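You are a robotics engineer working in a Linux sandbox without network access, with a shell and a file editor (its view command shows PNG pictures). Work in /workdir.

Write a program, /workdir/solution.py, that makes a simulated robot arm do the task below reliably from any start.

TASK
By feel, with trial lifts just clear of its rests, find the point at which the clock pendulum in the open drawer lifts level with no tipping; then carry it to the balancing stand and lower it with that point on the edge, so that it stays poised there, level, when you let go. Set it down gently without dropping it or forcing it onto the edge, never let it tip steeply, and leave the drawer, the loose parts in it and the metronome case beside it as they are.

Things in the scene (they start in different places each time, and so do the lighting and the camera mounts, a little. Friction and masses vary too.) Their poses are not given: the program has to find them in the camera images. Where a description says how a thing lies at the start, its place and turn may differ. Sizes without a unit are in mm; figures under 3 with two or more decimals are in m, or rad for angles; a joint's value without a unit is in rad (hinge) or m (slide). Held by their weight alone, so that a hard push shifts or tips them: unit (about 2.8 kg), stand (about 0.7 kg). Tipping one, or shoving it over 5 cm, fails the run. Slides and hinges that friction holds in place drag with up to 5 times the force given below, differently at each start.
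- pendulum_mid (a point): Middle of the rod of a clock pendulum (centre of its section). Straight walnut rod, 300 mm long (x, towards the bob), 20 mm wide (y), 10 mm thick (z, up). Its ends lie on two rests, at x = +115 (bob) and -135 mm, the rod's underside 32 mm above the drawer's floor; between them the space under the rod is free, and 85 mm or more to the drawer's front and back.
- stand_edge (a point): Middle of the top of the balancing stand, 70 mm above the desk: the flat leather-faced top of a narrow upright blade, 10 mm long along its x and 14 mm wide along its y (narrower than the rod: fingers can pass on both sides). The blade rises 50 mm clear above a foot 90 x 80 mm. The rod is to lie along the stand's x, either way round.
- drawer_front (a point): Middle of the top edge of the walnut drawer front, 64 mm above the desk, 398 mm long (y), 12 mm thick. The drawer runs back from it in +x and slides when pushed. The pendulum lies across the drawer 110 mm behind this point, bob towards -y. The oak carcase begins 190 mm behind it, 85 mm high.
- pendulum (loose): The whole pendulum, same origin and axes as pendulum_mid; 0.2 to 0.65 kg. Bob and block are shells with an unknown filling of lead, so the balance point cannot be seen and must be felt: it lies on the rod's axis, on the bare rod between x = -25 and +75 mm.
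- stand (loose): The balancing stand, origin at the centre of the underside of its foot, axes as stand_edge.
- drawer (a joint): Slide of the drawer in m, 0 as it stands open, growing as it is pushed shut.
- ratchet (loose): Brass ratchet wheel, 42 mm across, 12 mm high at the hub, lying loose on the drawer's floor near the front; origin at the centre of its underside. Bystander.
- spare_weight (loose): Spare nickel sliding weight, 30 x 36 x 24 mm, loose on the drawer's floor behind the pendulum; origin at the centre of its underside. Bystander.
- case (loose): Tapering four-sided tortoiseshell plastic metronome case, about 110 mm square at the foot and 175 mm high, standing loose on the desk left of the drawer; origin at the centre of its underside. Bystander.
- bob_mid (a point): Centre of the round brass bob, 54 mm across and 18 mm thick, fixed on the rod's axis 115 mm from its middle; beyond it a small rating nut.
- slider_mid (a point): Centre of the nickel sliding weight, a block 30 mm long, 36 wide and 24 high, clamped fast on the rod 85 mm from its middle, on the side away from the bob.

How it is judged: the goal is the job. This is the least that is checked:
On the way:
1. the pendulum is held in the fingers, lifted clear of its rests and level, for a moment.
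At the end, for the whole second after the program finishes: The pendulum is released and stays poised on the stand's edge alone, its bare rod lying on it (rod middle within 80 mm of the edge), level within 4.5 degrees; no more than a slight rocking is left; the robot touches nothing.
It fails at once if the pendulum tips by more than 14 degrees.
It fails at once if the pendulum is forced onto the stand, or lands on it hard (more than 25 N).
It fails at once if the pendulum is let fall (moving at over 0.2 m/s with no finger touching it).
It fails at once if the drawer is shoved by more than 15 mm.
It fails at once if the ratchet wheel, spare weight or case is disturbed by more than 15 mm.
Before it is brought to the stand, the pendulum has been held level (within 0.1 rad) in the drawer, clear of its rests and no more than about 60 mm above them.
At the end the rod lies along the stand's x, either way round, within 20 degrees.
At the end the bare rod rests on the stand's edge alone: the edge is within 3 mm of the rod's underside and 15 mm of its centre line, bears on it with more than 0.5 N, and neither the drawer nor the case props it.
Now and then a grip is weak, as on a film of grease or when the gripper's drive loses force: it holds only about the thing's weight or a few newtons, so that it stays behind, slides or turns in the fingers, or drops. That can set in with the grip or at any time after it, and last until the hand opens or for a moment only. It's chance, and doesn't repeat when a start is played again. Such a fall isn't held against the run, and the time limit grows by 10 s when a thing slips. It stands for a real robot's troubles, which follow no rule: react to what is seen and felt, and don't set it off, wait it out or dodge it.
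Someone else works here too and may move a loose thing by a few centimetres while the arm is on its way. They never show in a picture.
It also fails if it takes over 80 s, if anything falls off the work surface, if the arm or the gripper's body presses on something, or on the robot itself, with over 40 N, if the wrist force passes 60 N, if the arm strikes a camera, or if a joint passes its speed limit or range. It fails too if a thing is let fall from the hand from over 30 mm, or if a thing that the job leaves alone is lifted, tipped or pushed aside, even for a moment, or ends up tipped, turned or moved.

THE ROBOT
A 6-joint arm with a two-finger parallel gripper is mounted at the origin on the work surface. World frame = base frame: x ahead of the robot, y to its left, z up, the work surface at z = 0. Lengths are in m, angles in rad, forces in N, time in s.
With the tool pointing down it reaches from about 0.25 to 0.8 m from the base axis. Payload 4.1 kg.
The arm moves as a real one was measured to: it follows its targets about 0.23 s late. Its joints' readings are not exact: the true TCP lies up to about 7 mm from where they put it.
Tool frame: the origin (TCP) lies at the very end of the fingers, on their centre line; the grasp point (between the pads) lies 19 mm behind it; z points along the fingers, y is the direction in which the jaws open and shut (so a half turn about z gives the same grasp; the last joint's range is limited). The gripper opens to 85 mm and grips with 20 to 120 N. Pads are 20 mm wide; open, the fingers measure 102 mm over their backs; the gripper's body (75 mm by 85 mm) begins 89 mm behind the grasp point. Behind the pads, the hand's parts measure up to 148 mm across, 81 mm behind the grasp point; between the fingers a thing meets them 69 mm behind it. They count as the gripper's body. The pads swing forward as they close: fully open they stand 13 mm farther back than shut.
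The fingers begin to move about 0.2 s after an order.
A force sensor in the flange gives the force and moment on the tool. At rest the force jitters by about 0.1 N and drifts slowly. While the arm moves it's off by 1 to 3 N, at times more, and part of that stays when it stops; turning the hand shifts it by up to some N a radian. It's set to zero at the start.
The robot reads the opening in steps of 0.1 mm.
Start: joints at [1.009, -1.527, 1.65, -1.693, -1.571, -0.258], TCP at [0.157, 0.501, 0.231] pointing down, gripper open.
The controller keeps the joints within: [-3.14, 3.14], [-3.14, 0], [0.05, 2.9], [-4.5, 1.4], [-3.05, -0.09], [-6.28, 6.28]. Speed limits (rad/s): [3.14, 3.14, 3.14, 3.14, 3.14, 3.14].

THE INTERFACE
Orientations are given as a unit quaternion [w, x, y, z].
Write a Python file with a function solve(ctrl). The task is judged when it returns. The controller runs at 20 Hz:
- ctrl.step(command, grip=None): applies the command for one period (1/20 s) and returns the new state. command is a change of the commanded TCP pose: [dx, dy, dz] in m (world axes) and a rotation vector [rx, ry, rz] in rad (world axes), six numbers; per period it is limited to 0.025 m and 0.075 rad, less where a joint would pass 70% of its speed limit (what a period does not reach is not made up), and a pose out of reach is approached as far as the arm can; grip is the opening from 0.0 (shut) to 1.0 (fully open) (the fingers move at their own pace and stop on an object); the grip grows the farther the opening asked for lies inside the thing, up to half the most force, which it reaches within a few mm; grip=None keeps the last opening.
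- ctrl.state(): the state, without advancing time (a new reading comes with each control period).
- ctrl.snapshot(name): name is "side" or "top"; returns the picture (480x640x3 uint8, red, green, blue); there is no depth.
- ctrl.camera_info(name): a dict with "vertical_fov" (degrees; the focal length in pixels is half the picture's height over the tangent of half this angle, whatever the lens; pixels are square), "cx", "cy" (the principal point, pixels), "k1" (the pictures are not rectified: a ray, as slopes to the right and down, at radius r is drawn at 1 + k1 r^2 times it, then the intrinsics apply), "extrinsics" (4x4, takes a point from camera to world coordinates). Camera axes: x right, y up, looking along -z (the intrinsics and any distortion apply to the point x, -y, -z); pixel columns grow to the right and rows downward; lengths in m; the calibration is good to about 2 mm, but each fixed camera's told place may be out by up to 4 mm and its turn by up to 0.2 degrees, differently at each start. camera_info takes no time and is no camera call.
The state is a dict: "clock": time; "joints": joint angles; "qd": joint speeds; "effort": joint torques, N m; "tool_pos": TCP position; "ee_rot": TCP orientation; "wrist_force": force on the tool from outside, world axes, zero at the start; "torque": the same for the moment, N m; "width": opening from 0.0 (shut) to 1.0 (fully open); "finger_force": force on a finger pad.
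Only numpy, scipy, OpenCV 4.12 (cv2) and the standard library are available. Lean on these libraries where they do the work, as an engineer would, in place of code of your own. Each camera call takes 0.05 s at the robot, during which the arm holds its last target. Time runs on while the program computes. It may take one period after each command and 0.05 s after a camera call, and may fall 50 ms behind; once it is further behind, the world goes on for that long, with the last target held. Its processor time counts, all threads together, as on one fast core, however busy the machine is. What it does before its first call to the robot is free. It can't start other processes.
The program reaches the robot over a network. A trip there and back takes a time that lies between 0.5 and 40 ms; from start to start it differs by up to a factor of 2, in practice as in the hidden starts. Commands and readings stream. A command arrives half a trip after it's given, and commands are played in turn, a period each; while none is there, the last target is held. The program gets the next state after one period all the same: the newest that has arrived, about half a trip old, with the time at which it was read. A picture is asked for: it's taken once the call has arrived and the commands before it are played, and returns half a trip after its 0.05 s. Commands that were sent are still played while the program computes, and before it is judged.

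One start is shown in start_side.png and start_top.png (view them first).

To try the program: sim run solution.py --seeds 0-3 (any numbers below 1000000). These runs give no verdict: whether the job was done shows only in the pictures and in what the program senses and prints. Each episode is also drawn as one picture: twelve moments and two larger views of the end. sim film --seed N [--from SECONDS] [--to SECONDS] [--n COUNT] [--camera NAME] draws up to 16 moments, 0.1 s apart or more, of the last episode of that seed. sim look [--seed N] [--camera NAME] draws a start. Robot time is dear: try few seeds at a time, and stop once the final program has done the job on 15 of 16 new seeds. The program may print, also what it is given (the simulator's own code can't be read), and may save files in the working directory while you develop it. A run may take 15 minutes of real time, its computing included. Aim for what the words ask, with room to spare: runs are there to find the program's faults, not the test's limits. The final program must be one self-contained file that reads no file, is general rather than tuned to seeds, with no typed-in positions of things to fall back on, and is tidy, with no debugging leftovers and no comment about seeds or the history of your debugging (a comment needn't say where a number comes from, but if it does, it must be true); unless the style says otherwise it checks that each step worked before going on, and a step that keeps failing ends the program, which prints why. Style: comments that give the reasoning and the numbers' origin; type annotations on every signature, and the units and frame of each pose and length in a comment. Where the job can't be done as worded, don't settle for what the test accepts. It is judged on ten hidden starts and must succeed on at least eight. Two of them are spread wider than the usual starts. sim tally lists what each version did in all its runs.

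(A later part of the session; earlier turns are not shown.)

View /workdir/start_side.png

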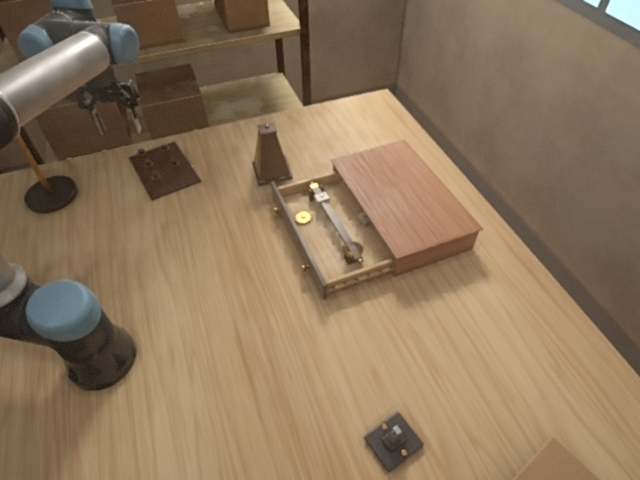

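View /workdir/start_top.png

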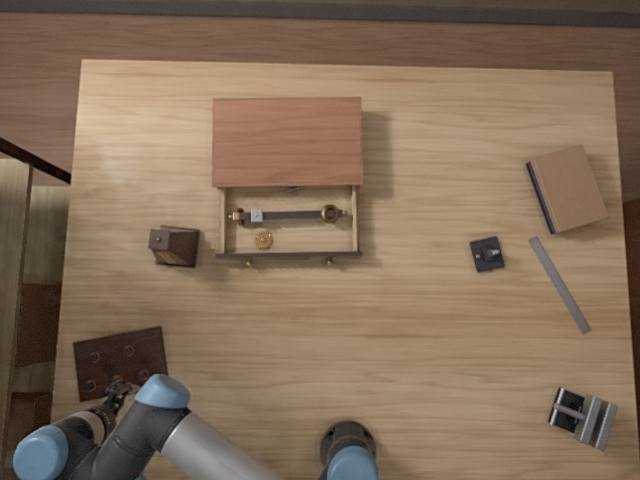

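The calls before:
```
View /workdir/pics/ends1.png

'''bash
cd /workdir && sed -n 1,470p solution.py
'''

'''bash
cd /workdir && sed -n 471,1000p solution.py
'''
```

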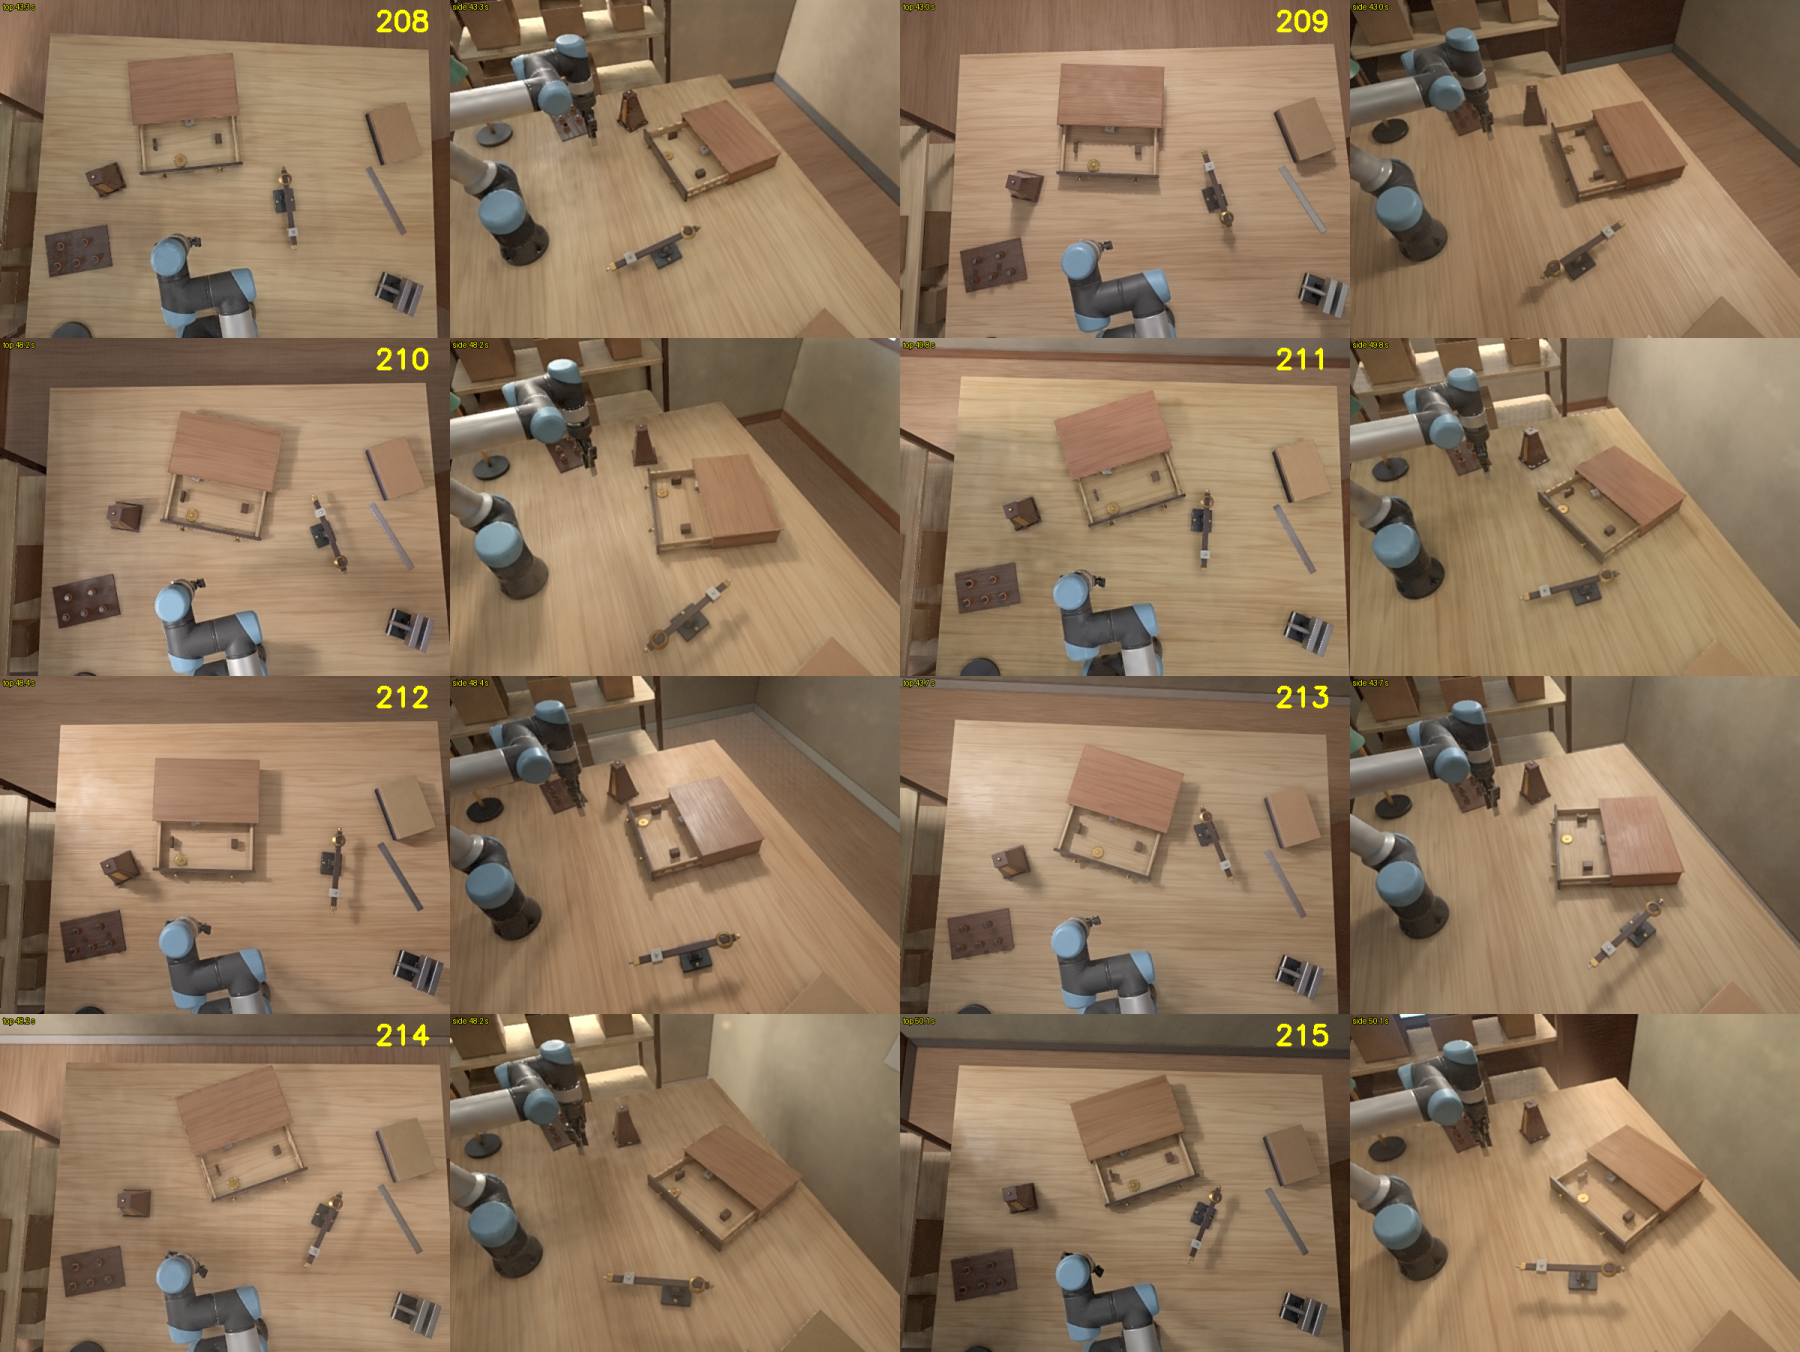

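```text
"""Find a clock pendulum's balance point by feel and poise it on the balancing stand.

1. Fit 3-D models of the pendulum and the stand to the two camera pictures.
2. Lift the rod just clear of its rests; moment / weight says how far the balance point lies
   from the fingers. Set down, regrip there, and repeat until it lifts without a moment.
3. Carry it to the stand. The soft 10 mm edge holds the balance point only within about 3 mm of
   its middle, which is finer than cameras and arm agree. So the edge is felt: the rod, pitched
   a little each way, touches one rim of it and then the other.
4. Lower the balance point midway between the rims, ease the fingers open, and look.

Units are m, rad, N, N m and s. Positions, forces and moments are in the world (base) frame
unless a comment says otherwise. A "pose" is [x, y, z, yaw, pitch]: a world position, the
heading of the thing's x axis, and its pitch (positive when that axis points downhill). The
hand's pose is the TCP's position with the yaw and pitch of the rod it holds, x towards the bob.
"""
from dataclasses import dataclass
from itertools import product
from typing import Any, Optional, Sequence

import cv2
import numpy as np
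from scipy.optimize import least_squares
from scipy.spatial.transform import Rotation
from scipy.special import expit

Array = np.ndarray
X, Y, Z, YAW, PITCH = range(5)  # indices into a pose

# Sizes from the task description, m.
ROD_WIDTH = 0.020
ROD_HALF_HEIGHT = 0.005
EDGE_HEIGHT = 0.070  # above the desk
STROKE = 0.085  # full opening of the jaws
GRASP_DEPTH = 0.019  # the middle of the pads lies this far behind the TCP
BALANCE_RANGE = (-0.025, 0.075)  # pendulum x
LYING_HEIGHT = 0.0105  # rod's axis when slider (12 mm) and bob (9 mm) lie on the desk

# Other figures from the task description.
LIGHTEST = 0.2 * 9.81  # N
TIME_LIMIT = 80.0  # s
PERIOD = 0.05  # s

# Sizes measured in pictures or by touch, m.
REST_HEIGHT = 0.051  # world z of the rod's axis on its rests
UNIT_BOX = np.array([[-0.212, -0.118], [0.212, 0.330]])  # drawer unit, resting pendulum's x, y

# Working choices; lengths in m, heights in the world frame.
OPENING = 0.042  # m; 11 mm of play each side of the rod, yet clear of the loose parts
GRIP_LIMIT = 0.070  # pendulum x; beyond it a pad could meet the bob, which begins at 0.088
TRIAL_LIFT = 0.010  # m; a rod that turned in the fingers could tip by about 7 degrees at most
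BALANCED = 0.003  # m between fingers and balance point; far inside the 20 mm pads
TRAVEL_HEIGHT = 0.215  # TCP z; 40 mm above the metronome case
CARRY_HEIGHT = 0.105  # TCP z; 20 mm above the carcase
HOVER_HEIGHT = EDGE_HEIGHT + 0.009  # TCP z; clears the blade despite the arm's 7 mm error
PROBE_PITCH = np.radians(3.0)  # 1 mm along the rod then shows as 0.1 mm between two touch heights
PROBE_BASE = 0.010  # m between the two touches that measure the rod's slope
PROBE_FORCE = 5.0  # N; about the pendulum's own weight
CONTACT_STIFFNESS = 35e3  # N/m of leather and pads together, measured by pressing
FIRM_GRIP = 50.0  # N on a pad; a sound grip reads 60
LOOKOUT = (0.30, 0.20, TRAVEL_HEIGHT)  # TCP position from which the arm hides neither drawer nor stand


class Setback(Exception):
    """A step did not work; the message says why."""


class GripFaltered(Setback):
    """The grip weakened over the stand, so the rod may have shifted in the fingers."""


def turn(pose: Array) -> Array:
    """Rotation matrix from a pose's own axes to the world's."""
    return Rotation.from_euler("ZY", pose[YAW:]).as_matrix()


def place(points: Array, pose: Array) -> Array:
    """Points (m) from a pose's own frame to the world."""
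    return points @ turn(pose).T + pose[:3]


def shifted(pose: Array, along: float = 0.0, across: float = 0.0, up: float = 0.0) -> Array:
    """The pose moved horizontally along and across its heading, and vertically (m)."""
    c, s = np.cos(pose[YAW]), np.sin(pose[YAW])
    return pose + [along * c - across * s, along * s + across * c, up, 0.0, 0.0]


def altered(pose: Array, index: int, value: float) -> Array:
    """A copy of the pose with one coordinate replaced."""
    result = pose.copy()
    result[index] = value
    return result


def in_heading(vector: Array, yaw: float) -> Array:
    """A world vector's horizontal part as (along, across) a heading."""
    c, s = np.cos(yaw), np.sin(yaw)
    return vector[..., :2] @ np.array([[c, -s], [s, c]])


def wrap(angle: float) -> float:
    """The same angle in [-pi, pi)."""
    return (angle + np.pi) % (2 * np.pi) - np.pi


# ------------------------------------------------------------------------------ arm model

# Denavit-Hartenberg rows (angle offset, d, a, alpha), fitted to the reported joints and TCP.
DH = [(np.pi, 0.163, 0.0, np.pi / 2), (0.0, 0.0, -0.425, 0.0), (0.0, 0.0, -0.392, 0.0),
      (0.0, 0.134, 0.0, np.pi / 2), (0.0, 0.100, 0.0, -np.pi / 2), (-np.pi / 2, 0.3085, 0.0, 0.0)]
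# Zero errors of the joint readings (rad) and the arm's own weight (N) lumped at frames 2, 3, 5
# and 6, fitted together to the empty arm's joint torques, which they match to their noise. The
# fourth zero is not seen in them and is set to keep the tool upright. Uncorrected, the zeros tilt
# the apparent vertical enough to misplace the edge by 2 mm.
JOINT_ZEROS = np.array([0.0, 0.00579, 0.00390, -0.00969, -0.00111, 0.0])
LINK_WEIGHTS = {2: 53.570, 3: 27.496, 5: 19.658, 6: 5.407}
# A load reading is the six joint torques due to outside forces, then the wrist sensor's force and
# moment. Their scatter as measured at rest, the sensor's widened to cover its drift.
LOAD_NOISE = np.r_[[0.014] * 6, [0.4] * 3, [0.015] * 3]


def link_frames(joints: Array) -> Array:
    """World transforms of the base and the six links; 5 is the wrist centre, 6 the TCP."""
    frames = [np.eye(4)]
    for angle, (offset, d, a, alpha) in zip(joints + JOINT_ZEROS, DH):
        c, s = np.cos(angle + offset), np.sin(angle + offset)
        ca, sa = np.cos(alpha), np.sin(alpha)
        frames.append(frames[-1] @ np.array(
            [[c, -s * ca, s * sa, a * c], [s, c * ca, -c * sa, a * s], [0, sa, ca, d], [0, 0, 0, 1]]))
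    return np.array(frames)


def jacobian(frames: Array, link: int) -> Array:
    """6x6 world-axes Jacobian of a link frame's origin."""
    axes = frames[:6, :3, 2] * (np.arange(6) < link)[:, None]
    return np.vstack([np.cross(axes, frames[link, :3, 3] - frames[:6, :3, 3]).T, axes.T])


class Arm:
    """Moves the hand and feels the load on it. Its positions are corrected for the joints' zeros."""

    def __init__(self, ctrl: Any) -> None:
        self.ctrl = ctrl
        self.state = ctrl.state()
        self.frames = link_frames(self.state["joints"])
        self.load = np.zeros(12)
        self.weakest_grip = 0.0  # N; the least pad force since this was last reset
        # What the controller has been told so far, in its own uncorrected terms.
        self.sent_position, self.sent_rotation = self.reported_pose()
        # The hand pose aimed at. Tool x points away from the bob, tool z down.
        tool_x = self.sent_rotation.apply([1.0, 0.0, 0.0])
        self.target = np.r_[self.position, np.arctan2(-tool_x[1], -tool_x[0]), 0.0]

    @property
    def position(self) -> Array:
        """The TCP, world, m."""
        return self.frames[6, :3, 3]

    @property
    def opening(self) -> float:
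        """The gap between the pads as read, m."""
        return self.state["width"] * STROKE

    def reported_pose(self) -> tuple[Array, Rotation]:
        """The TCP's uncorrected world position (m) and orientation."""
        return np.array(self.state["tool_pos"]), Rotation.from_quat(self.state["ee_rot"], scalar_first=True)

    def step(self, target: Optional[Array] = None, opening: Optional[float] = None) -> None:
        """Command a hand pose and an opening (m) for one period, and take a load reading."""
        target = self.target if target is None else target
        position = target[:3] + self.state["tool_pos"] - self.position
        rotation = Rotation.from_euler("ZY", [target[YAW], target[PITCH] + np.pi])
        command = np.r_[position - self.sent_position, (rotation * self.sent_rotation.inv()).as_rotvec()]
        self.state = self.ctrl.step(command, None if opening is None else opening / STROKE)
        self.target, self.sent_position, self.sent_rotation = target.copy(), position, rotation
        self.weakest_grip = min(self.weakest_grip, self.state["finger_force"])
        self.frames = link_frames(self.state["joints"])
        own_weight = sum(w * jacobian(self.frames, link)[2] for link, w in LINK_WEIGHTS.items())
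        self.load = np.r_[own_weight - self.state["effort"], self.state["wrist_force"], self.state["torque"]]

    def hold(self, seconds: float, opening: Optional[float] = None) -> Array:
        """Keep still; returns the mean load reading."""
        loads = []
        for _ in range(round(seconds / PERIOD)):
            self.step(opening=opening)
            loads.append(self.load)
        return np.mean(loads, axis=0)

    def settle(self) -> None:
        """Wait until the arm is so still that braking no longer shows in the joint torques."""
        for _ in range(30):
            self.step()
            if np.abs(self.state["qd"]).max() < 0.005:  # rad/s; the readings jitter by 0.001
                break
        self.hold(0.2)

    def arrive(self) -> None:
        """Settle after a long move, and make up any way that the joints' speed limits cut short."""
        goal = self.target
        for _ in range(2):
            self.settle()
            if np.linalg.norm(self.position - goal[:3]) < 0.002:  # the payload's sag stays under 1 mm
                return
            self.sent_position, self.sent_rotation = self.reported_pose()
            self.target = np.r_[self.position, goal[YAW:]]
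            self.move(goal, 0.1)
        raise Setback(f"the arm cannot reach {np.round(goal[:3], 3)}")

    def path(self, goal: Array, speed: float, turn_from: float = 0.0) -> Array:
        """Poses, one per period, of a smooth straight move peaking at `speed` (m/s).

        The hand turns only after the share `turn_from` of the time, at up to 1.2 rad/s
        (the interface allows 1.5). A smoothstep peaks at 1.5 times its mean rate.
        """
        change = goal - self.target
        seconds = max(0.25, 1.5 * np.linalg.norm(change[:3]) / speed,
                      1.5 * np.linalg.norm(change[YAW:]) / 1.2 / (1 - turn_from))
        share = np.linspace(0, 1, int(seconds / PERIOD) + 2)[1:, None].repeat(5, axis=1)
        share[:, YAW:] = np.clip((share[:, YAW:] - turn_from) / (1 - turn_from), 0, 1)
        return self.target + share ** 2 * (3 - 2 * share) * change

    def move(self, goal: Array, speed: float) -> None:
        """Move through free space to a hand pose."""
        for pose in self.path(goal, speed):
            self.step(pose)

    def nearest_yaw(self, yaw: float) -> float:
        """The heading, unwrapped for the shortest turn that the last joint's range allows."""
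        change = wrap(yaw - self.target[YAW])
        last_joint = self.state["joints"][5] - change
        if abs(last_joint) > 4.2:  # keeps 2 rad of its range in hand for the base's swing
            change += 2 * np.pi * np.sign(last_joint)
        return self.target[YAW] + change

    def load_model(self) -> Array:
        """12x6 matrix from a wrench at the TCP to the load reading it causes.

        The sensor's moment is about the wrist centre, as comparison with the joint torques shows.
        """
        sensor = np.eye(6)
        sensor[3:, :3] = np.cross(self.frames[6, :3, 3] - self.frames[5, :3, 3], np.eye(3)).T
        return np.vstack([jacobian(self.frames, 6).T, sensor])

    def wrench(self, change: Array, parts: Sequence[int] = range(6)) -> Array:
        """The force and moment about the TCP that best explain a change of load reading.

        Only the components in `parts` are solved for; the others are known to be zero.
        """
        model = self.load_model()[:, list(parts)] / LOAD_NOISE[:, None]
        result = np.zeros(6)
        result[list(parts)] = np.linalg.lstsq(model, change / LOAD_NOISE, rcond=None)[0]
        return result

    def hanging_load(self, load: Array) -> tuple[float, float]:
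        """Weight (N) of what hangs in the still hand, and how far (m) along the rod from the TCP it acts.

        Only the joint torques are used: unlike the sensor's, their zero holds as the arm moves.
        A weight pulls straight down, which leaves Fz, Mx and My to solve for.
        """
        wrench = np.linalg.lstsq(jacobian(self.frames, 6).T[:, 2:5], load[:6], rcond=None)[0]
        weight = -float(wrench[0])
        return weight, float(in_heading(wrench[1:], self.target[YAW])[1]) / max(weight, 0.1)

    def descend(self, floor: float, speed: float, tare: Array, force: float, wait: float = 0.35) -> bool:
        """Go straight down to TCP z `floor`; True if pushed up by `force` first.

        The watch lasts `wait` seconds longer than the motion, since the arm follows 0.23 s late.
        On contact the target returns to where the hand is, so the lag adds no more force.
        """
        while self.target[Z] > floor or wait > 0:
            wait -= PERIOD * (self.target[Z] <= floor)
            self.step(altered(self.target, Z, max(floor, self.target[Z] - speed * PERIOD)))
            if self.wrench(self.load - tare)[2] > force:
                self.step(altered(self.target, Z, self.position[Z]))
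                return True
        return False


# --------------------------------------------------------------------------------- vision

@dataclass(frozen=True)
class Part:
    """A convex piece of a thing; a model lists them from the hindmost to the foremost."""
    corners: Array  # m, in the thing's frame
    tint: tuple[float, float]  # its typical View.chroma less the desk's, read off pictures


def box(x: Sequence[float], y: Sequence[float], z: Sequence[float]) -> Array:
    """Corners of a box from its ranges (m)."""
    return np.array([[a, b, c] for a in x for b in y for c in z])


def disc(x: float, y: float, radius: float, z: Sequence[float]) -> Array:
    """Corners of an upright twelve-sided prism standing in for a disc (m)."""
    angles = np.arange(12) * np.pi / 6
    return np.array([[x + radius * np.cos(a), y + radius * np.sin(a), h] for a in angles for h in z])


# Sizes that the task does not give (bob's centre, end cap, foot's height, screws) are from pictures.
PENDULUM = (
    Part(box((-0.150, 0.150), (-0.010, 0.010), (-0.005, 0.005)), (0.2, -0.25)),  # rod
    Part(disc(0.115, 0.0, 0.0275, (-0.005, 0.005)), (-0.2, 0.25)),  # bob
    Part(disc(0.115, 0.0, 0.013, (0.007,)), (0.1, -0.2)),  # its dark centre
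    Part(box((-0.100, -0.070), (-0.018, 0.018), (-0.012, 0.012)), (0.4, -0.05)),  # slider
    Part(box((-0.100, -0.070), (-0.018, 0.018), (0.012,)), (0.4, -0.05)),  # its brighter top face
    Part(box((-0.152, -0.134), (-0.011, 0.011), (-0.007, 0.007)), (-0.15, 0.15)),  # brass end cap
)
STAND = (
    Part(box((-0.045, 0.045), (-0.040, 0.040), (0.0, 0.010)), (0.55, -0.1)),  # foot
    Part(disc(0.0, 0.030, 0.006, (0.010, 0.015)), (0.0, 0.1)),  # brass screws, along its y
    Part(disc(0.0, -0.030, 0.006, (0.010, 0.015)), (0.0, 0.1)),
    Part(box((-0.005, 0.005), (-0.007, 0.007), (0.020, 0.070)), (0.4, -0.1)),  # blade
    Part(box((-0.005, 0.005), (-0.007, 0.007), (0.066, 0.070)), (0.4, -0.1)),  # its pale top
)
CELL = 0.004  # m; grid of the coarse search, about 1.5 pixels
REACH = np.array([[0.15, -0.70], [0.90, 0.70]])  # world x, y corners of the area searched
# From RGB to two colour differences and a weakened brightness, since shadows change only that.
COLOUR_AXES = np.array([[-1.0, 0.0, 1.0], [-1.0, 2.0, -1.0], [0.3, 0.3, 0.3]]).T


class View:
    """One camera's picture, its calibration, and where the robot is in the way."""

    def __init__(self, ctrl: Any, name: str, frames: Array) -> None:
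        info = ctrl.camera_info(name)
        self.rgb = ctrl.snapshot(name).astype(np.float32)
        self.extrinsics = np.array(info["extrinsics"], float)
        self.focal = self.rgb.shape[0] / 2 / np.tan(np.radians(info["vertical_fov"]) / 2)
        self.centre = np.array([info["cx"], info["cy"]])
        self.k1 = info["k1"]
        # Log colour ratios, blue over red and green over both, are the same in light and shade.
        red, green, blue = cv2.split(np.log(self.rgb + 8))
        self.chroma = np.dstack([blue - red, 3 * green - 1.5 * (red + blue)])
        self.clear = np.ones(self.rgb.shape[:2], np.uint8)
        self.mask_robot(frames)

    def project(self, points: Array) -> Array:
        """World points (m) to pixels (column, row)."""
        local = (points - self.extrinsics[:3, 3]) @ self.extrinsics[:3, :3]
        slopes = local[..., :2] / local[..., 2:] * [-1, 1]
        return self.centre + self.focal * slopes * (1 + self.k1 * (slopes ** 2).sum(-1, keepdims=True))

    def mask_robot(self, frames: Array) -> None:
        """Clear the pixels behind the forearm, wrist and hand, drawn as rows of balls."""
        origin, axis = frames[:, :3, 3], frames[:, :3, 2]
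        knuckles = origin[6] - 0.09 * axis[6]
        jaw = 0.04 * frames[6, :3, 1]
        limbs = [(origin[2], origin[3], 0.055), (origin[3] - 0.03 * axis[3], origin[4], 0.052),
                 (origin[4] - 0.03 * axis[4], origin[5] + 0.03 * axis[4], 0.052),
                 (origin[5] - 0.03 * axis[5], knuckles, 0.048),
                 (knuckles + jaw, knuckles - jaw, 0.035), (knuckles, origin[6], 0.032)]  # m
        for start, end, radius in limbs:
            balls = np.linspace(start, end, 12)
            depths = (self.extrinsics[:3, 3] - balls) @ self.extrinsics[:3, 2]
            for pixel, depth in zip(self.project(balls), depths):
                cv2.circle(self.clear, (int(pixel[0]), int(pixel[1])), int(self.focal * radius / depth), 0, -1)

    def mask_thing(self, model: Sequence[Part], pose: Array) -> None:
        """Count the pixels on and around a thing as hidden."""
        self.clear[self.pixels_near(model, pose)] = 0

    def pixels_near(self, model: Sequence[Part], pose: Array) -> tuple[Array, Array]:
        """Rows and columns of the unhidden pixels on a thing and within 4 pixels of it."""
        mask = np.zeros_like(self.clear)
        for part in model:
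            outline = np.round(self.project(place(part.corners, pose))).astype(np.int32)
            cv2.fillConvexPoly(mask, cv2.convexHull(outline), 1)
        return np.nonzero(cv2.dilate(mask, np.ones((9, 9), np.uint8)) & self.clear)

    def visible_share(self, model: Sequence[Part], pose: Array) -> float:
        """The share of a thing's corners that are in the picture and not behind the robot."""
        corners = np.vstack([part.corners for part in model])
        pixels = self.project(place(corners, pose)).astype(np.float32)
        return float(cv2.remap(self.clear, pixels[None], None, cv2.INTER_NEAREST).mean())


def search(view: View, model: Sequence[Part], height: float, yaws: Array) -> tuple[Array, float]:
    """Coarse pose of a level thing at a world height, and its correlation with the picture."""
    xs, ys = np.arange(*REACH[:, 0], CELL), np.arange(*REACH[:, 1], CELL)
    grid = np.dstack([*np.meshgrid(xs, ys), np.full((len(ys), len(xs)), height)])
    pixels = view.project(grid).astype(np.float32)
    plan = cv2.remap(view.chroma, pixels, None, cv2.INTER_LINEAR, borderMode=cv2.BORDER_REPLICATE)
    plan -= cv2.blur(plan, (15, 15))  # removes the background's colour
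    plan *= cv2.remap(view.clear, pixels, None, cv2.INTER_NEAREST)[..., None]
    energy = (plan ** 2).sum(axis=2)
    half = int(max(np.hypot(*part.corners[:, :2].T).max() for part in model) / CELL) + 4
    best_pose, best_score = np.zeros(5), -1.0
    for yaw in yaws:
        template = np.zeros((2 * half + 1, 2 * half + 1, 2), np.float32)
        for part in model:
            cells = place(part.corners, np.array([0, 0, 0, yaw, 0]))[:, :2] / CELL + half
            cv2.fillConvexPoly(template, cv2.convexHull(np.round(cells * 16).astype(np.int32)), part.tint, shift=4)
        support = cv2.dilate(template.any(axis=2).astype(np.float32), np.ones((7, 7), np.uint8))
        template = (cv2.GaussianBlur(template, (3, 3), 0) - cv2.blur(template, (15, 15))) * support[..., None]
        power = (template ** 2).sum()
        match = sum(cv2.filter2D(plan[..., k], -1, template[..., k]) for k in range(2))
        # A tenth of the template's power in the divisor keeps faint wood grain from scoring.
        scores = match / np.sqrt((cv2.filter2D(energy, -1, support) + 0.1 * power) * power)
        _, score, _, (column, row) = cv2.minMaxLoc(scores)
        if score > best_score:
            best_pose, best_score = np.array([xs[column], ys[row], height, yaw, 0.0]), score
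    return best_pose, best_score


def coverage(pixels: Array, outline: Array) -> Array:
    """How much of each pixel a convex outline covers, its rim blurred as the lens blurs it."""
    hull = outline[cv2.convexHull(outline.astype(np.float32), returnPoints=False)[:, 0]]
    sides = np.roll(hull, -1, axis=0) - hull
    normals = sides[:, ::-1] * [-1, 1] / np.linalg.norm(sides, axis=1, keepdims=True)
    return expit((normals @ pixels.T - (hull * normals).sum(axis=1)[:, None]).min(axis=0) / 0.35)


def draw(view: View, model: Sequence[Part], pose: Array, pixels: Array) -> Array:
    """The share of each pixel (columns) taken by the ground and by each part (rows)."""
    layers = np.ones((1, len(pixels)))
    rotation = turn(pose)
    for part in model:
        cover = coverage(pixels, view.project(part.corners @ rotation.T + pose[:3]))
        layers = np.vstack([layers * (1 - cover), cover])
    return layers


def tint_match(view: View, model: Sequence[Part], pose: Array) -> float:
    """Correlation of the picture with the model drawn in its typical tints."""
    rows, columns = view.pixels_near(model, pose)
    if len(rows) < 100:
        return 0.0
    drawn = draw(view, model, pose, np.c_[columns, rows])[1:].T @ [part.tint for part in model]
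    seen = view.chroma[rows, columns]
    return float(np.corrcoef((drawn - drawn.mean(axis=0)).ravel(), (seen - seen.mean(axis=0)).ravel())[0, 1])


def misfit(view: View, model: Sequence[Part], pose: Array, pixels: Array, colours: Array) -> Array:
    """Pixel colours less a drawing of the model, each part and the ground in its best colour."""
    layers = draw(view, model, pose, pixels)
    paint = np.linalg.solve(layers @ layers.T + 1e-3 * np.eye(len(layers)), layers @ colours)
    return (colours - layers.T @ paint).ravel()


def refine(views: Sequence[View], model: Sequence[Part], pose: Array, free: list[int]) -> tuple[Array, float]:
    """Fit the `free` pose coordinates to sub-pixel accuracy.

    Returns the pose and the share of the colour variance around the thing that it explains.
    """
    units = np.eye(5)[free] * [0.01, 0.01, 0.01, 0.1, 0.1]  # steps that move the outline alike
    patches = []

    def residuals(steps: Array) -> Array:
        return np.concatenate([misfit(v, model, pose + (steps - 1) @ units, p, c) for v, p, c in patches])

    for _ in range(2):  # the second round takes its pixels from around the improved pose
        patches.clear()
        for view in views:
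            rows, columns = view.pixels_near(model, pose)
            if len(rows) > 100:
                rgb = view.rgb[rows, columns]
                patches.append((view, np.c_[columns, rows].astype(float), rgb / rgb.mean() @ COLOUR_AXES))
        if not patches:
            return pose, 0.0
        fit = least_squares(residuals, np.ones(len(free)), loss="soft_l1", f_scale=0.1,
                            diff_step=0.02, xtol=5e-3, max_nfev=12)
        pose = pose + (fit.x - 1) @ units
    return pose, 1 - (fit.fun ** 2).sum() / sum(((c - c.mean(axis=0)) ** 2).sum() for _, _, c in patches)


def likeness(before: Sequence[View], now: Sequence[View], model: Sequence[Part], pose: Array) -> float:
    """Correlation of two looks at what is unhidden of a thing; near 1 if it has not moved."""
    old, new = [], []
    for first, second in zip(before, now):
        rows, columns = second.pixels_near(model, pose)
        both = first.clear[rows, columns] > 0
```

```text
        if both.sum() > 50:
            for view, samples in ((first, old), (second, new)):
                chroma = view.chroma[rows[both], columns[both]]
                samples.append((chroma - chroma.mean(axis=0)).ravel())
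    return float(np.corrcoef(np.concatenate(old), np.concatenate(new))[0, 1]) if old else 1.0


def see_stand(view: View) -> Optional[Array]:
    """The stand's pose as one camera sees it, or None if it has no open view of it."""
    rough, score = search(view, STAND, 0.010, np.radians(np.arange(-90, 90, 7.5)))
    if score < 0.35:
        return None
    # The foot is nearly square, so both quarter turns are fitted and the screws decide.
    starts = [np.array([*rough[:2], 0.0, rough[YAW] + quarter, 0.0]) for quarter in (0.0, np.pi / 2)]
    pose, quality = max((refine([view], STAND, start, [X, Y, YAW]) for start in starts), key=lambda fit: fit[1])
    return pose if quality > 0.55 and view.visible_share(STAND, pose) > 0.8 else None  # true fits: 0.6 and more


def see_pendulum(top: View) -> Array:
    """The pendulum's pose as the top camera sees it, supposing that it is at the height of its rests."""
    rough, score = search(top, PENDULUM, REST_HEIGHT, np.radians(np.arange(0, 360, 5)))
    if score < 0.35:  # in open view it scores about 0.6 or more
        raise Setback(f"the pendulum is not to be seen (best match {score:.2f})")
    return refine([top], PENDULUM, rough, [X, Y, YAW])[0]


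def triangulate_pendulum(top: View, side: View, flat: Array) -> Array:
    """The true pose of a fallen pendulum, lying or leaning, that looks like `flat` from above."""
    # From above, slider and bob are each known only up to a ray. The side view picks their heights.
    camera = top.extrinsics[:3, 3]
    rays = place(np.array([[-0.085, 0, 0], [0.115, 0, 0]]), flat) - camera
    poses = []
    for heights in product(np.arange(0.010, 0.111, 0.014), repeat=2):
        slider, bob = camera + rays * ((np.array(heights) - camera[2]) / rays[:, 2])[:, None]
        axis = (bob - slider) / np.linalg.norm(bob - slider)
        poses.append(np.r_[slider + 0.085 * axis, np.arctan2(axis[1], axis[0]), -np.arcsin(axis[2])])
    start = max(poses, key=lambda pose: tint_match(side, PENDULUM, pose))
    return refine([top, side], PENDULUM, start, [X, Y, Z, YAW, PITCH])[0]


# ------------------------------------------------------------------------------------ job

@dataclass(frozen=True)
class Touch:
    """A light press of the held pendulum, or of a fingertip, on the stand."""
    height: float  # m; the TCP's world z, had the contact not given under the force
    contact: Array  # m from the TCP, along and across the rod; from the moment, so good to about 2 mm


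class Job:
    """The steps of the task, and what they have learnt so far."""

    def __init__(self, ctrl: Any) -> None:
        self.ctrl = ctrl
        self.arm = Arm(ctrl)
        self.camera_gap = np.zeros(2)  # m; world x, y of a point seen from the side less from the top
        self.stand_cameras = 1  # 2 if the side camera too has the stand in its picture
        self.rests = np.zeros(5)  # the pendulum's pose on its rests, once seen
        self.balance = float(np.mean(BALANCE_RANGE))  # pendulum x of the balance point
        self.grip = self.balance  # pendulum x of the fingers
        self.rod_rise = GRASP_DEPTH  # m from the TCP up to the held rod's axis
        self.picked_at = self.arm.target  # hand pose at which the present grip was taken
        self.over_edge = self.arm.target  # hand pose with the rod level and its balance point over the edge
        self.weight = 0.0  # N
        self.offsets: list[float] = []  # m from fingers to balance point, per period weighed in this grip
        self.handled = False  # whether the fingers have been at the pendulum
        self.stiffness = 12e3  # N/m of the arm, vertically; measured anew at the stand

    def say(self, message: str) -> None:
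        """Report progress."""
        print(f"{self.arm.state['clock']:5.1f} s  {message}")

    # Looking

    def look(self) -> list[View]:
        """Top and side view, each camera shifted by half their disagreement."""
        views = [View(self.ctrl, name, self.arm.frames) for name in ("top", "side")]
        views[0].extrinsics[:2, 3] += self.camera_gap / 2
        views[1].extrinsics[:2, 3] -= self.camera_gap / 2
        return views

    def register_cameras(self) -> None:
        """Make the cameras agree at the stand, whose height is known."""
        top, side = (see_stand(view) for view in self.look())
        if top is not None and side is not None and np.linalg.norm((side - top)[:2]) < 0.025:  # the same thing
            self.camera_gap, self.stand_cameras = (side - top)[:2], 2

    def find_stand(self, views: list[View]) -> Array:
        """The stand's pose, from whichever camera has an open view of it."""
        for view in reversed(views[:self.stand_cameras]):  # the side camera is nearer and less often blocked
            pose = see_stand(view)
            if pose is not None:
                return pose
        raise Setback("the stand is not to be seen")

    def find_pendulum(self, views: list[View]) -> tuple[Array, bool]:
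        """The pendulum's pose, and whether it is on its rests."""
        pose = see_pendulum(views[0])
        if not self.handled:
            self.rests = pose
        along, across = np.abs(in_heading(pose - self.rests, self.rests[YAW]))
        # Shifted or turned no more than this (m, rad), both ends are still over their rests.
        if along < 0.015 and across < 0.010 and abs(wrap(pose[YAW] - self.rests[YAW])) < 0.06:
            return pose, True
        return triangulate_pendulum(*views, pose), False

    # Taking hold

    def reach_for_pendulum(self) -> None:
        """Bring the open fingers down either side of the rod, at the best known balance point."""
        arm = self.arm
        arm.step(opening=OPENING)
        views = self.look()
        pose, on_rests = self.find_pendulum(views)
        self.say(f"pendulum at {np.round(pose[:3] * 1e3)} mm, pitched {np.degrees(pose[PITCH]):.0f} degrees")
        self.grip = min(self.balance, GRIP_LIMIT)
        rod_height = max(place(np.array([self.grip, 0.0, 0.0]), pose)[Z], LYING_HEIGHT)
        hand = np.r_[place(np.array([self.grip, 0.0, -GRASP_DEPTH]), pose), arm.nearest_yaw(pose[YAW]), pose[PITCH]]
        arm.move(altered(hand, Z, TRAVEL_HEIGHT), 0.5)
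        arm.move(altered(hand, Z, rod_height + 0.016), 0.3)  # fingertips 11 mm above the rod
        arm.arrive()
        if likeness(views, self.look(), PENDULUM, pose) < 0.6:  # undisturbed it is 0.9 or so
            raise Setback("the pendulum has been moved")
        # The fingertips stay 3 mm above the desk. Under a fallen pendulum they may meet
        # something else, such as the drawer's floor, so they go slower.
        if arm.descend(max(hand[Z], 0.003), 0.022 if on_rests else 0.009, arm.hold(0.1), 3.0):
            if arm.position[Z] > rod_height - 0.006:
                raise Setback("a finger met something on the way down to the rod")
            arm.move(shifted(arm.target, up=0.004), 0.03)  # the pads swing forward as they close
        self.rod_rise = rod_height - arm.target[Z]

    def centre_on_rod(self) -> None:
        """Close until one pad feels the rod and centre the hand on it, so that gripping shoves nothing."""
        arm = self.arm
        self.handled = True
        arm.settle()
        tare = arm.hold(0.2)
        for opening in np.arange(OPENING, ROD_WIDTH - 0.002, -0.001):
            arm.step(opening=max(opening, ROD_WIDTH + 0.001))
            push = in_heading(arm.wrench(arm.load - tare, (0, 1)), arm.target[YAW])[1]
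            if abs(push) > 0.3:  # N; a sixth of the lightest pendulum's weight, which friction will hold
                arm.hold(0.25)  # the fingers stop 0.2 s late
                arm.move(shifted(arm.target, across=np.copysign(arm.opening - ROD_WIDTH, push) / 2), 0.03)
                arm.hold(0.2)
                return

    def rod_between_pads(self) -> bool:
        """Whether the opening is the rod's; under the full grip it reads 3 to 4 mm less."""
        return ROD_WIDTH - 0.007 < self.arm.opening < ROD_WIDTH + 0.003

    def ease_open(self, seconds: float, opening: float) -> None:
        """Fade the grip, so that the pads' friction lets the rod settle without rocking; then open (m).

        The rod only starts to turn in the last 4 N of grip, the last 0.25 mm, so most of the time goes there.
        The pads draw back by about an eighth of what they open, and the arm follows them down.
        """
        shares = np.linspace(0, 1, round(seconds / PERIOD))
        start = self.arm.target
        for widening in np.interp(shares, [0, 0.35, 1], [0.0, 0.00325, 0.00355]):
            self.arm.step(shifted(start, up=-widening / 8), ROD_WIDTH - 0.0035 + widening)
        self.arm.hold(0.3, opening)

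    def set_back(self) -> None:
        """Lower the pendulum to where it was picked up and let go.

        The descent is guarded: a rod that has slid down in the fingers arrives early.
        """
        arm = self.arm
        if arm.target[Z] > self.picked_at[Z] + 0.030:  # further than it can slide and still be held
            arm.move(shifted(self.picked_at, up=0.030), 0.1)
            arm.settle()
        tare = arm.hold(0.1)
        arm.descend(self.picked_at[Z], 0.009, tare, arm.hanging_load(tare)[0] + 2.0)
        self.ease_open(0.25, ROD_WIDTH + 0.012)

    def weigh(self, precision: float, longest: float) -> tuple[float, float]:
        """The hanging weight (N), and the balance point's distance (m) from the fingers along the rod.

        Readings are pooled with this grip's earlier ones until their scatter is down to
        `precision` (m), which takes longer for a light pendulum, but `longest` seconds at most.
        """
        arm = self.arm
        pitch, weights = arm.target[PITCH], []
        while len(weights) < longest / PERIOD:
            weight, offset = arm.hanging_load(arm.hold(0.25))
            weights += [weight] * 5
            self.offsets += [(offset - self.rod_rise * np.sin(pitch)) / np.cos(pitch)] * 5
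            if LOAD_NOISE[4] / np.sqrt(len(self.offsets)) < precision * np.mean(weights):
                break
        return float(np.mean(weights)), float(np.mean(self.offsets))

    def feel_balance(self) -> None:
        """Make trial lifts until the pendulum hangs from its balance point; it stays in the hand."""
        arm = self.arm
        self.picked_at = arm.target.copy()
        for _ in range(6):
            arm.hold(0.35, opening=0.0)
            if not self.rod_between_pads():
                raise Setback(f"the fingers closed to {arm.opening * 1e3:.0f} mm, not on the rod")
            arm.weakest_grip, self.offsets = np.inf, []
            arm.move(shifted(self.picked_at, up=TRIAL_LIFT), 0.03)
            arm.settle()
            weight, offset = self.weigh(0.001, 1.5)
            shift = 0.0
            if not self.rod_between_pads():
                raise Setback("the pendulum slipped out of the fingers")
            if arm.weakest_grip < FIRM_GRIP or weight < 0.85 * max(LIGHTEST, self.weight):
                self.say(f"trial lift slipped (grip {arm.weakest_grip:.0f} N, load {weight:.1f} N); gripping again")
            else:
                self.say(f"trial lift at x = {self.grip * 1e3:.0f} mm: {weight:.2f} N, "
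                         f"balance point {offset * 1e3:+.1f} mm off")
                self.weight, self.balance = weight, self.grip + offset
                shift = np.clip(self.balance, BALANCE_RANGE[0] - 0.010, GRIP_LIMIT) - self.grip
                if abs(shift) < BALANCED:
                    return
            self.set_back()
            self.picked_at = np.r_[place(np.array([shift, 0.0, 0.0]), self.picked_at), self.picked_at[YAW:]]
            self.grip += shift
            arm.move(self.picked_at, 0.08)
            arm.hold(0.35)
        raise Setback("six trial lifts found no balance point")

    # Carrying

    def clearance(self, hand: Array) -> float:
        """Least distance (m), seen from above, between the drawer unit and the pendulum poised at `hand`."""
        rod = np.linspace([-0.165, 0.0, 0.0], [0.165, 0.0, 0.0], 34)  # with the nut and hook on its ends
        outline = np.vstack([part.corners for part in PENDULUM] + [rod]) - [self.balance, 0.0, 0.0]
        points = in_heading(place(outline, hand) - self.rests[:3], self.rests[YAW])
        return float(np.maximum(UNIT_BOX[0] - points, points - UNIT_BOX[1]).max(axis=1).min())

    def pose_over(self, stand: Array) -> Array:
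        """Hand pose over the edge, the way round that keeps the pendulum clear of the drawer unit."""
        options = []
        for way, skew in product((0.0, np.pi), np.radians([0, -5, 5, -10, 10])):
            hand = np.array([*stand[:2], CARRY_HEIGHT, self.arm.nearest_yaw(stand[YAW] + way + skew), 0.0])
            # 20 mm of room comes first, then lying square on the edge, then a short turn.
            cost = (100 * max(0.020 - self.clearance(hand), 0.0) + abs(skew)
                    + 0.01 * abs(hand[YAW] - self.arm.target[YAW]))
            options.append((cost, hand))
        return shifted(min(options, key=lambda option: option[0])[1], along=self.grip - self.balance)

    def carry(self, goal: Array, speed: float, turn_from: float = 0.0) -> None:
        """Move with the pendulum, stopping at once if it leaves the fingers."""
        for pose in self.arm.path(goal, speed, turn_from):
            self.arm.step(pose)
            if not self.rod_between_pads():
                raise Setback("the pendulum slipped out of the fingers")

    def lift_out(self) -> None:
        """Raise the pendulum to carrying height, unless the grip weakens while it can still be set back."""
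        arm = self.arm
        top = altered(arm.target, Z, max(CARRY_HEIGHT, arm.target[Z]))
        for pose in [*arm.path(top, 0.14), *[top] * 5]:  # five periods more for the arm's lag
            arm.step(pose)
            if arm.weakest_grip < FIRM_GRIP or not self.rod_between_pads():
                raise Setback("the grip weakened on the way up")

    def bring_to_stand(self) -> None:
        """Carry the pendulum over the stand and work out, by sight, how to line it up with the edge."""
        arm = self.arm
        before = self.look()
        stand = self.find_stand(before)
        # The turn starts late, when the long end has drawn away from the metronome case.
        self.carry(self.pose_over(stand), 0.35, turn_from=0.25)
        self.carry(altered(arm.target, Z, HOVER_HEIGHT), 0.08)
        arm.arrive()
        views = self.look()[:self.stand_cameras]
        rod = self.see_held_rod(views)
        for view in views:
            view.mask_thing(PENDULUM, rod)
        if likeness(before, views, STAND, stand) < 0.85:  # undisturbed it is 0.95 or so
            raise Setback("the stand has been moved")
        # Rod and stand in the same pictures share the cameras' errors, and the arm's do not enter.
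        along, across = in_heading(stand[:3] - place(np.array([self.balance, 0.0, 0.0]), rod), rod[YAW])
        self.over_edge = altered(shifted(arm.target, along, across), PITCH, arm.target[PITCH] - rod[PITCH])

    def see_held_rod(self, views: list[View]) -> Array:
        """The held pendulum's pose in the pictures, or by the arm's reading if they show too little."""
        hand = np.r_[self.arm.position, self.arm.target[YAW:]]
        expected = np.r_[place(np.array([-self.grip, 0.0, self.rod_rise]), hand), hand[YAW:]]
        rod, quality = refine(views, PENDULUM, expected, [X, Y])
        if self.arm.weakest_grip < FIRM_GRIP:
            turned, turned_quality = refine(views, PENDULUM, rod, [X, Y, PITCH])
            if abs(turned[PITCH] - rod[PITCH]) > np.radians(5):  # sight judges pitch only to about 3 degrees
                rod, quality = turned, turned_quality
        # True fits explain 0.5 or more and land within 10 mm of the arm's reading.
        return rod if quality > 0.3 and np.linalg.norm((rod - expected)[:2]) < 0.02 else expected

    # Feeling for the edge

    def touch(self, start: Array, floor: float, force: float, stay: bool = False) -> Touch:
        """From a hand pose go down, at most to TCP z `floor`, press with `force`, and lift off or `stay`."""
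        arm = self.arm
        self.carry(start, 0.04)
        arm.settle()
        tare = arm.hold(0.25)
        # With the arm's lag, contact peaks at about 1.5 N per mm/s; the last 13 mm go slowest.
        if not (arm.descend(floor + 0.013, 0.007, tare, 1.5, wait=0.0) or arm.descend(floor, 0.003, tare, 1.0)):
            if arm.weakest_grip < FIRM_GRIP:
                raise GripFaltered("the rod gives way in the fingers")
            raise Setback("the rod found no edge to rest on")
        # The arm is a spring: this much more travel turns the hanging weight into the pressing force.
        arm.step(shifted(arm.target, up=(self.weight - force) / self.stiffness))
        arm.hold(0.25)
        wrenches, heights = [], []
        for _ in range(7):
            wrenches.append(arm.wrench(arm.load - tare))
            heights.append(arm.position[Z])
            # A tenth of the error per period is well damped with the arm's lag of five periods.
            arm.step(shifted(arm.target, up=0.1 * (wrenches[-1][2] - force) / self.stiffness))
        (fx, fy, fz, mx, my, _), height = np.mean(wrenches, axis=0), float(np.mean(heights))
        if not stay:
            self.carry(altered(arm.target, Z, height + 0.0015), 0.02)
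        if arm.weakest_grip < FIRM_GRIP or fz < force / 2:
            raise GripFaltered("the rod gives way in the fingers")
        # The contact is where the force's line of action crosses the height of the edge.
        rise = EDGE_HEIGHT - height
        contact = in_heading(np.array([rise * fx - my, rise * fy + mx]) / fz, start[YAW])
        return Touch(height + fz / CONTACT_STIFFNESS, contact)

    def probe(self, along: float, pitch: float) -> Touch:
        """Touch again from just above the edge, moved along the rod (m) and at a new pitch."""
        start = altered(shifted(self.arm.target, along=along), PITCH, pitch)
        # With the edge up to 10 mm from the TCP, shift and turn bring it this much closer to the rod.
        nearing = abs(along * pitch) + 0.010 * abs(pitch - self.arm.target[PITCH])
        start[Z] += max(nearing - 0.0008, 0.0)  # lifting off has left 1.5 mm
        return self.touch(start, start[Z] - 0.008, PROBE_FORCE)

    def first_touch(self) -> Touch:
        """Get the rod onto the edge, stepping sideways whenever a fingertip lands on it instead."""
        arm = self.arm
        floor = EDGE_HEIGHT + ROD_HALF_HEIGHT - self.rod_rise - 0.009  # 9 mm lower than the rod should meet it
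        # Sight may be 10 mm out along the rod and the bob begins at x = 0.088, so the edge is
        # aimed at x = 0.068 at most; this first touch is a further PROBE_BASE from the bob.
        start = shifted(self.over_edge, along=PROBE_BASE + max(self.balance - 0.068, 0.0))
        start[PITCH] += PROBE_PITCH
        for _ in range(4):
            touch = self.touch(start, floor, PROBE_FORCE)
            if touch.height < EDGE_HEIGHT - 0.003:  # the fingertips have passed the top
                return touch
            touch = self.probe(0.0, start[PITCH])  # a tare from close by places the contact better
            if abs(touch.contact[1]) < 0.007:  # under a rod that sits low in the fingers
                return touch
            # The blade has 6 mm of play between the fingers, so 4 mm steps cannot skip it.
            start = shifted(arm.target, across=np.copysign(0.004, touch.contact[1]))
        raise Setback("a fingertip keeps landing on the blade")

    def feel_edge(self) -> tuple[Array, float]:
        """Find the edge's middle under the rod.

        Returns the hand pose with the rod level and its balance point just above that middle,
        and the mean Touch.height of the two rims.
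        """
        arm = self.arm
        if arm.state["finger_force"] < FIRM_GRIP:
            raise GripFaltered("the grip is weak")
        if arm.weakest_grip < FIRM_GRIP:
            self.offsets = []  # the rod may have shifted since they were read
        arm.weakest_grip = np.inf
        self.weight, offset = self.weigh(0.0005, 3.5)
        # The known weight and the sag it causes give the arm's stiffness at this reach.
        self.stiffness = float(np.clip(self.weight / max(arm.target[Z] - arm.position[Z], 1e-5), 6e3, 25e3))
        first = self.first_touch()
        down = self.probe(-PROBE_BASE, arm.target[PITCH])
        # Two heights on the same rim give the rod's true slope, however it sits in the fingers.
        slope = float(np.arctan2(down.height - first.height, PROBE_BASE))
        level = arm.target[PITCH] - slope  # the hand's pitch that has the rod level
        if abs(level) > np.radians(30):
            raise Setback("the rod has turned too far in the fingers")
        if not np.radians(2) < slope < np.radians(5):  # too flat to pick out one rim, or needlessly steep
            slope = PROBE_PITCH
            down = self.probe(0.0, level + slope)
        up = self.probe(0.0, level - slope)
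        # At equal and opposite slopes the rod meets opposite rims. The two heights are equal
        # only if the edge's middle is right under the TCP, and differ in proportion otherwise.
        middle = (down.height - up.height) / (2 * np.tan(slope))
        by_moments = (down.contact[0] + up.contact[0]) / 2
        if abs(middle - by_moments) > 0.006:  # three times the moments' scatter
            raise Setback("heights and moments disagree about the edge")
        self.say(f"edge felt {middle * 1e3:+.1f} mm from the fingers, balance point {offset * 1e3:+.1f} mm")
        height = (down.height + up.height) / 2
        self.rod_rise = EDGE_HEIGHT + ROD_HALF_HEIGHT - height
        balance = offset * np.cos(level) + self.rod_rise * np.sin(level)  # from the TCP, horizontally
        return altered(shifted(arm.target, along=middle - balance), PITCH, level), height

    def poise(self, hand: Array, height: float) -> None:
        """From the hand pose, give the weight over to the edge and let go; `height` is the rims' Touch.height."""
        touch = self.touch(hand, hand[Z] - 0.008, self.weight + 1.0, stay=True)
        if abs(touch.height - height + 0.00012) > 0.00016:  # flat, it is measured to sit 0.06 to 0.17 mm lower
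            raise Setback("the edge is not where it was felt to be")
        self.ease_open(1.8, OPENING)

    def check_poised(self) -> None:
        """Draw back and look; the pendulum must lie level at the height of the edge."""
        arm = self.arm
        expected = shifted(arm.target * [1, 1, 0, 1, 0], along=-self.grip, up=EDGE_HEIGHT + ROD_HALF_HEIGHT)
        if arm.state["clock"] > TIME_LIMIT - 7.0:  # the look takes 5 s
            arm.move(shifted(arm.target, up=0.05), 0.15)
            self.say("released on the edge; no time is left to look at it")
            return
        self.withdraw()
        views = self.look()
        stereo = self.stand_cameras == 2 and views[1].visible_share(PENDULUM, expected) > 0.7
        pose, _ = refine(views[:1 + stereo], PENDULUM, expected, [X, Y, Z, YAW, PITCH] if stereo else [X, Y, YAW])
        # One that tips off leans by 10 degrees or more and slides along the edge by centimetres.
        if (tint_match(views[0], PENDULUM, pose) < 0.4 or abs(pose[PITCH]) > np.radians(4.5)
                or np.linalg.norm((pose - expected)[:3]) > 0.018):
            raise Setback("the pendulum did not stay level on the edge")
        slope = f", pitched {np.degrees(pose[PITCH]):+.1f} degrees" if stereo else ""
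        self.say(f"done: the pendulum is seen poised on the edge{slope}")

    # Recovering

    def withdraw(self) -> None:
        """Open the empty hand, and go up and back to where the arm hides nothing."""
        arm = self.arm
        arm.hold(0.3 if arm.opening < OPENING - 0.005 else 0.1, opening=OPENING)
        arm.move(altered(arm.target, Z, TRAVEL_HEIGHT), 0.3)
        arm.move(np.r_[LOOKOUT, arm.target[YAW], 0.0], 0.5)
        arm.hold(0.3)

    def regrip_on_edge(self) -> None:
        """Rest the rod on the edge and renew a weak grip, too briefly for it to tip far."""
        arm = self.arm
        self.carry(altered(self.over_edge, Z, arm.target[Z]), 0.04)
        arm.settle()
        arm.descend(EDGE_HEIGHT + ROD_HALF_HEIGHT - self.rod_rise, 0.007, arm.hold(0.1), 3.0)
        arm.hold(0.15, opening=ROD_WIDTH + 0.003)
        arm.hold(0.45, opening=0.0)
        # The rod now lies on the edge, wherever in the fingers it had slid to.
        self.rod_rise = EDGE_HEIGHT + ROD_HALF_HEIGHT - arm.position[Z]

    def back_off(self) -> None:
        """Hold the pendulum up and aside, towards the drawer, where the cameras can see the stand."""
        arm = self.arm
        high = altered(arm.target, Z, CARRY_HEIGHT + 0.035)  # room for a rod that hangs askew
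        self.carry(high, 0.15)
        # The side camera looks in under the arm after 0.13 m; the top one needs the whole way.
        way = (self.rests - high) * [1, 1, 0, 0, 0]
        share = 0.13 / max(np.linalg.norm(way), 0.13) if self.stand_cameras == 2 else 1.0
        self.carry(high + share * way, 0.3)
        arm.hold(0.25)

    def recover(self, setback: Setback, at_stand: bool) -> None:
        """Get back to a state from which the task can be taken up again."""
        arm = self.arm
        arm.hold(0.15)
        try:
            if self.rod_between_pads() and at_stand:
                if isinstance(setback, GripFaltered) and arm.state["finger_force"] < FIRM_GRIP:
                    self.regrip_on_edge()
                self.back_off()
                return
        except Setback as second:
            self.say(f"setback: {second}")
        if self.rod_between_pads():
            self.set_back()
        self.withdraw()

    def run(self) -> None:
        """Do the task, starting over from the step that a setback calls for."""
        self.register_cameras()
        for _ in range(5):
            at_stand = False
            try:
                if not self.rod_between_pads():
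                    self.reach_for_pendulum()
                    self.centre_on_rod()
                    self.feel_balance()
                    self.lift_out()
                at_stand = True
                self.bring_to_stand()
                self.poise(*self.feel_edge())
                self.check_poised()
                return
            except Setback as setback:
                self.say(f"setback: {setback}")
                self.recover(setback, at_stand)
        self.say("giving up after five setbacks")


def solve(ctrl: Any) -> None:
    """Entry point."""
    cv2.setNumThreads(1)
    Job(ctrl).run()
```

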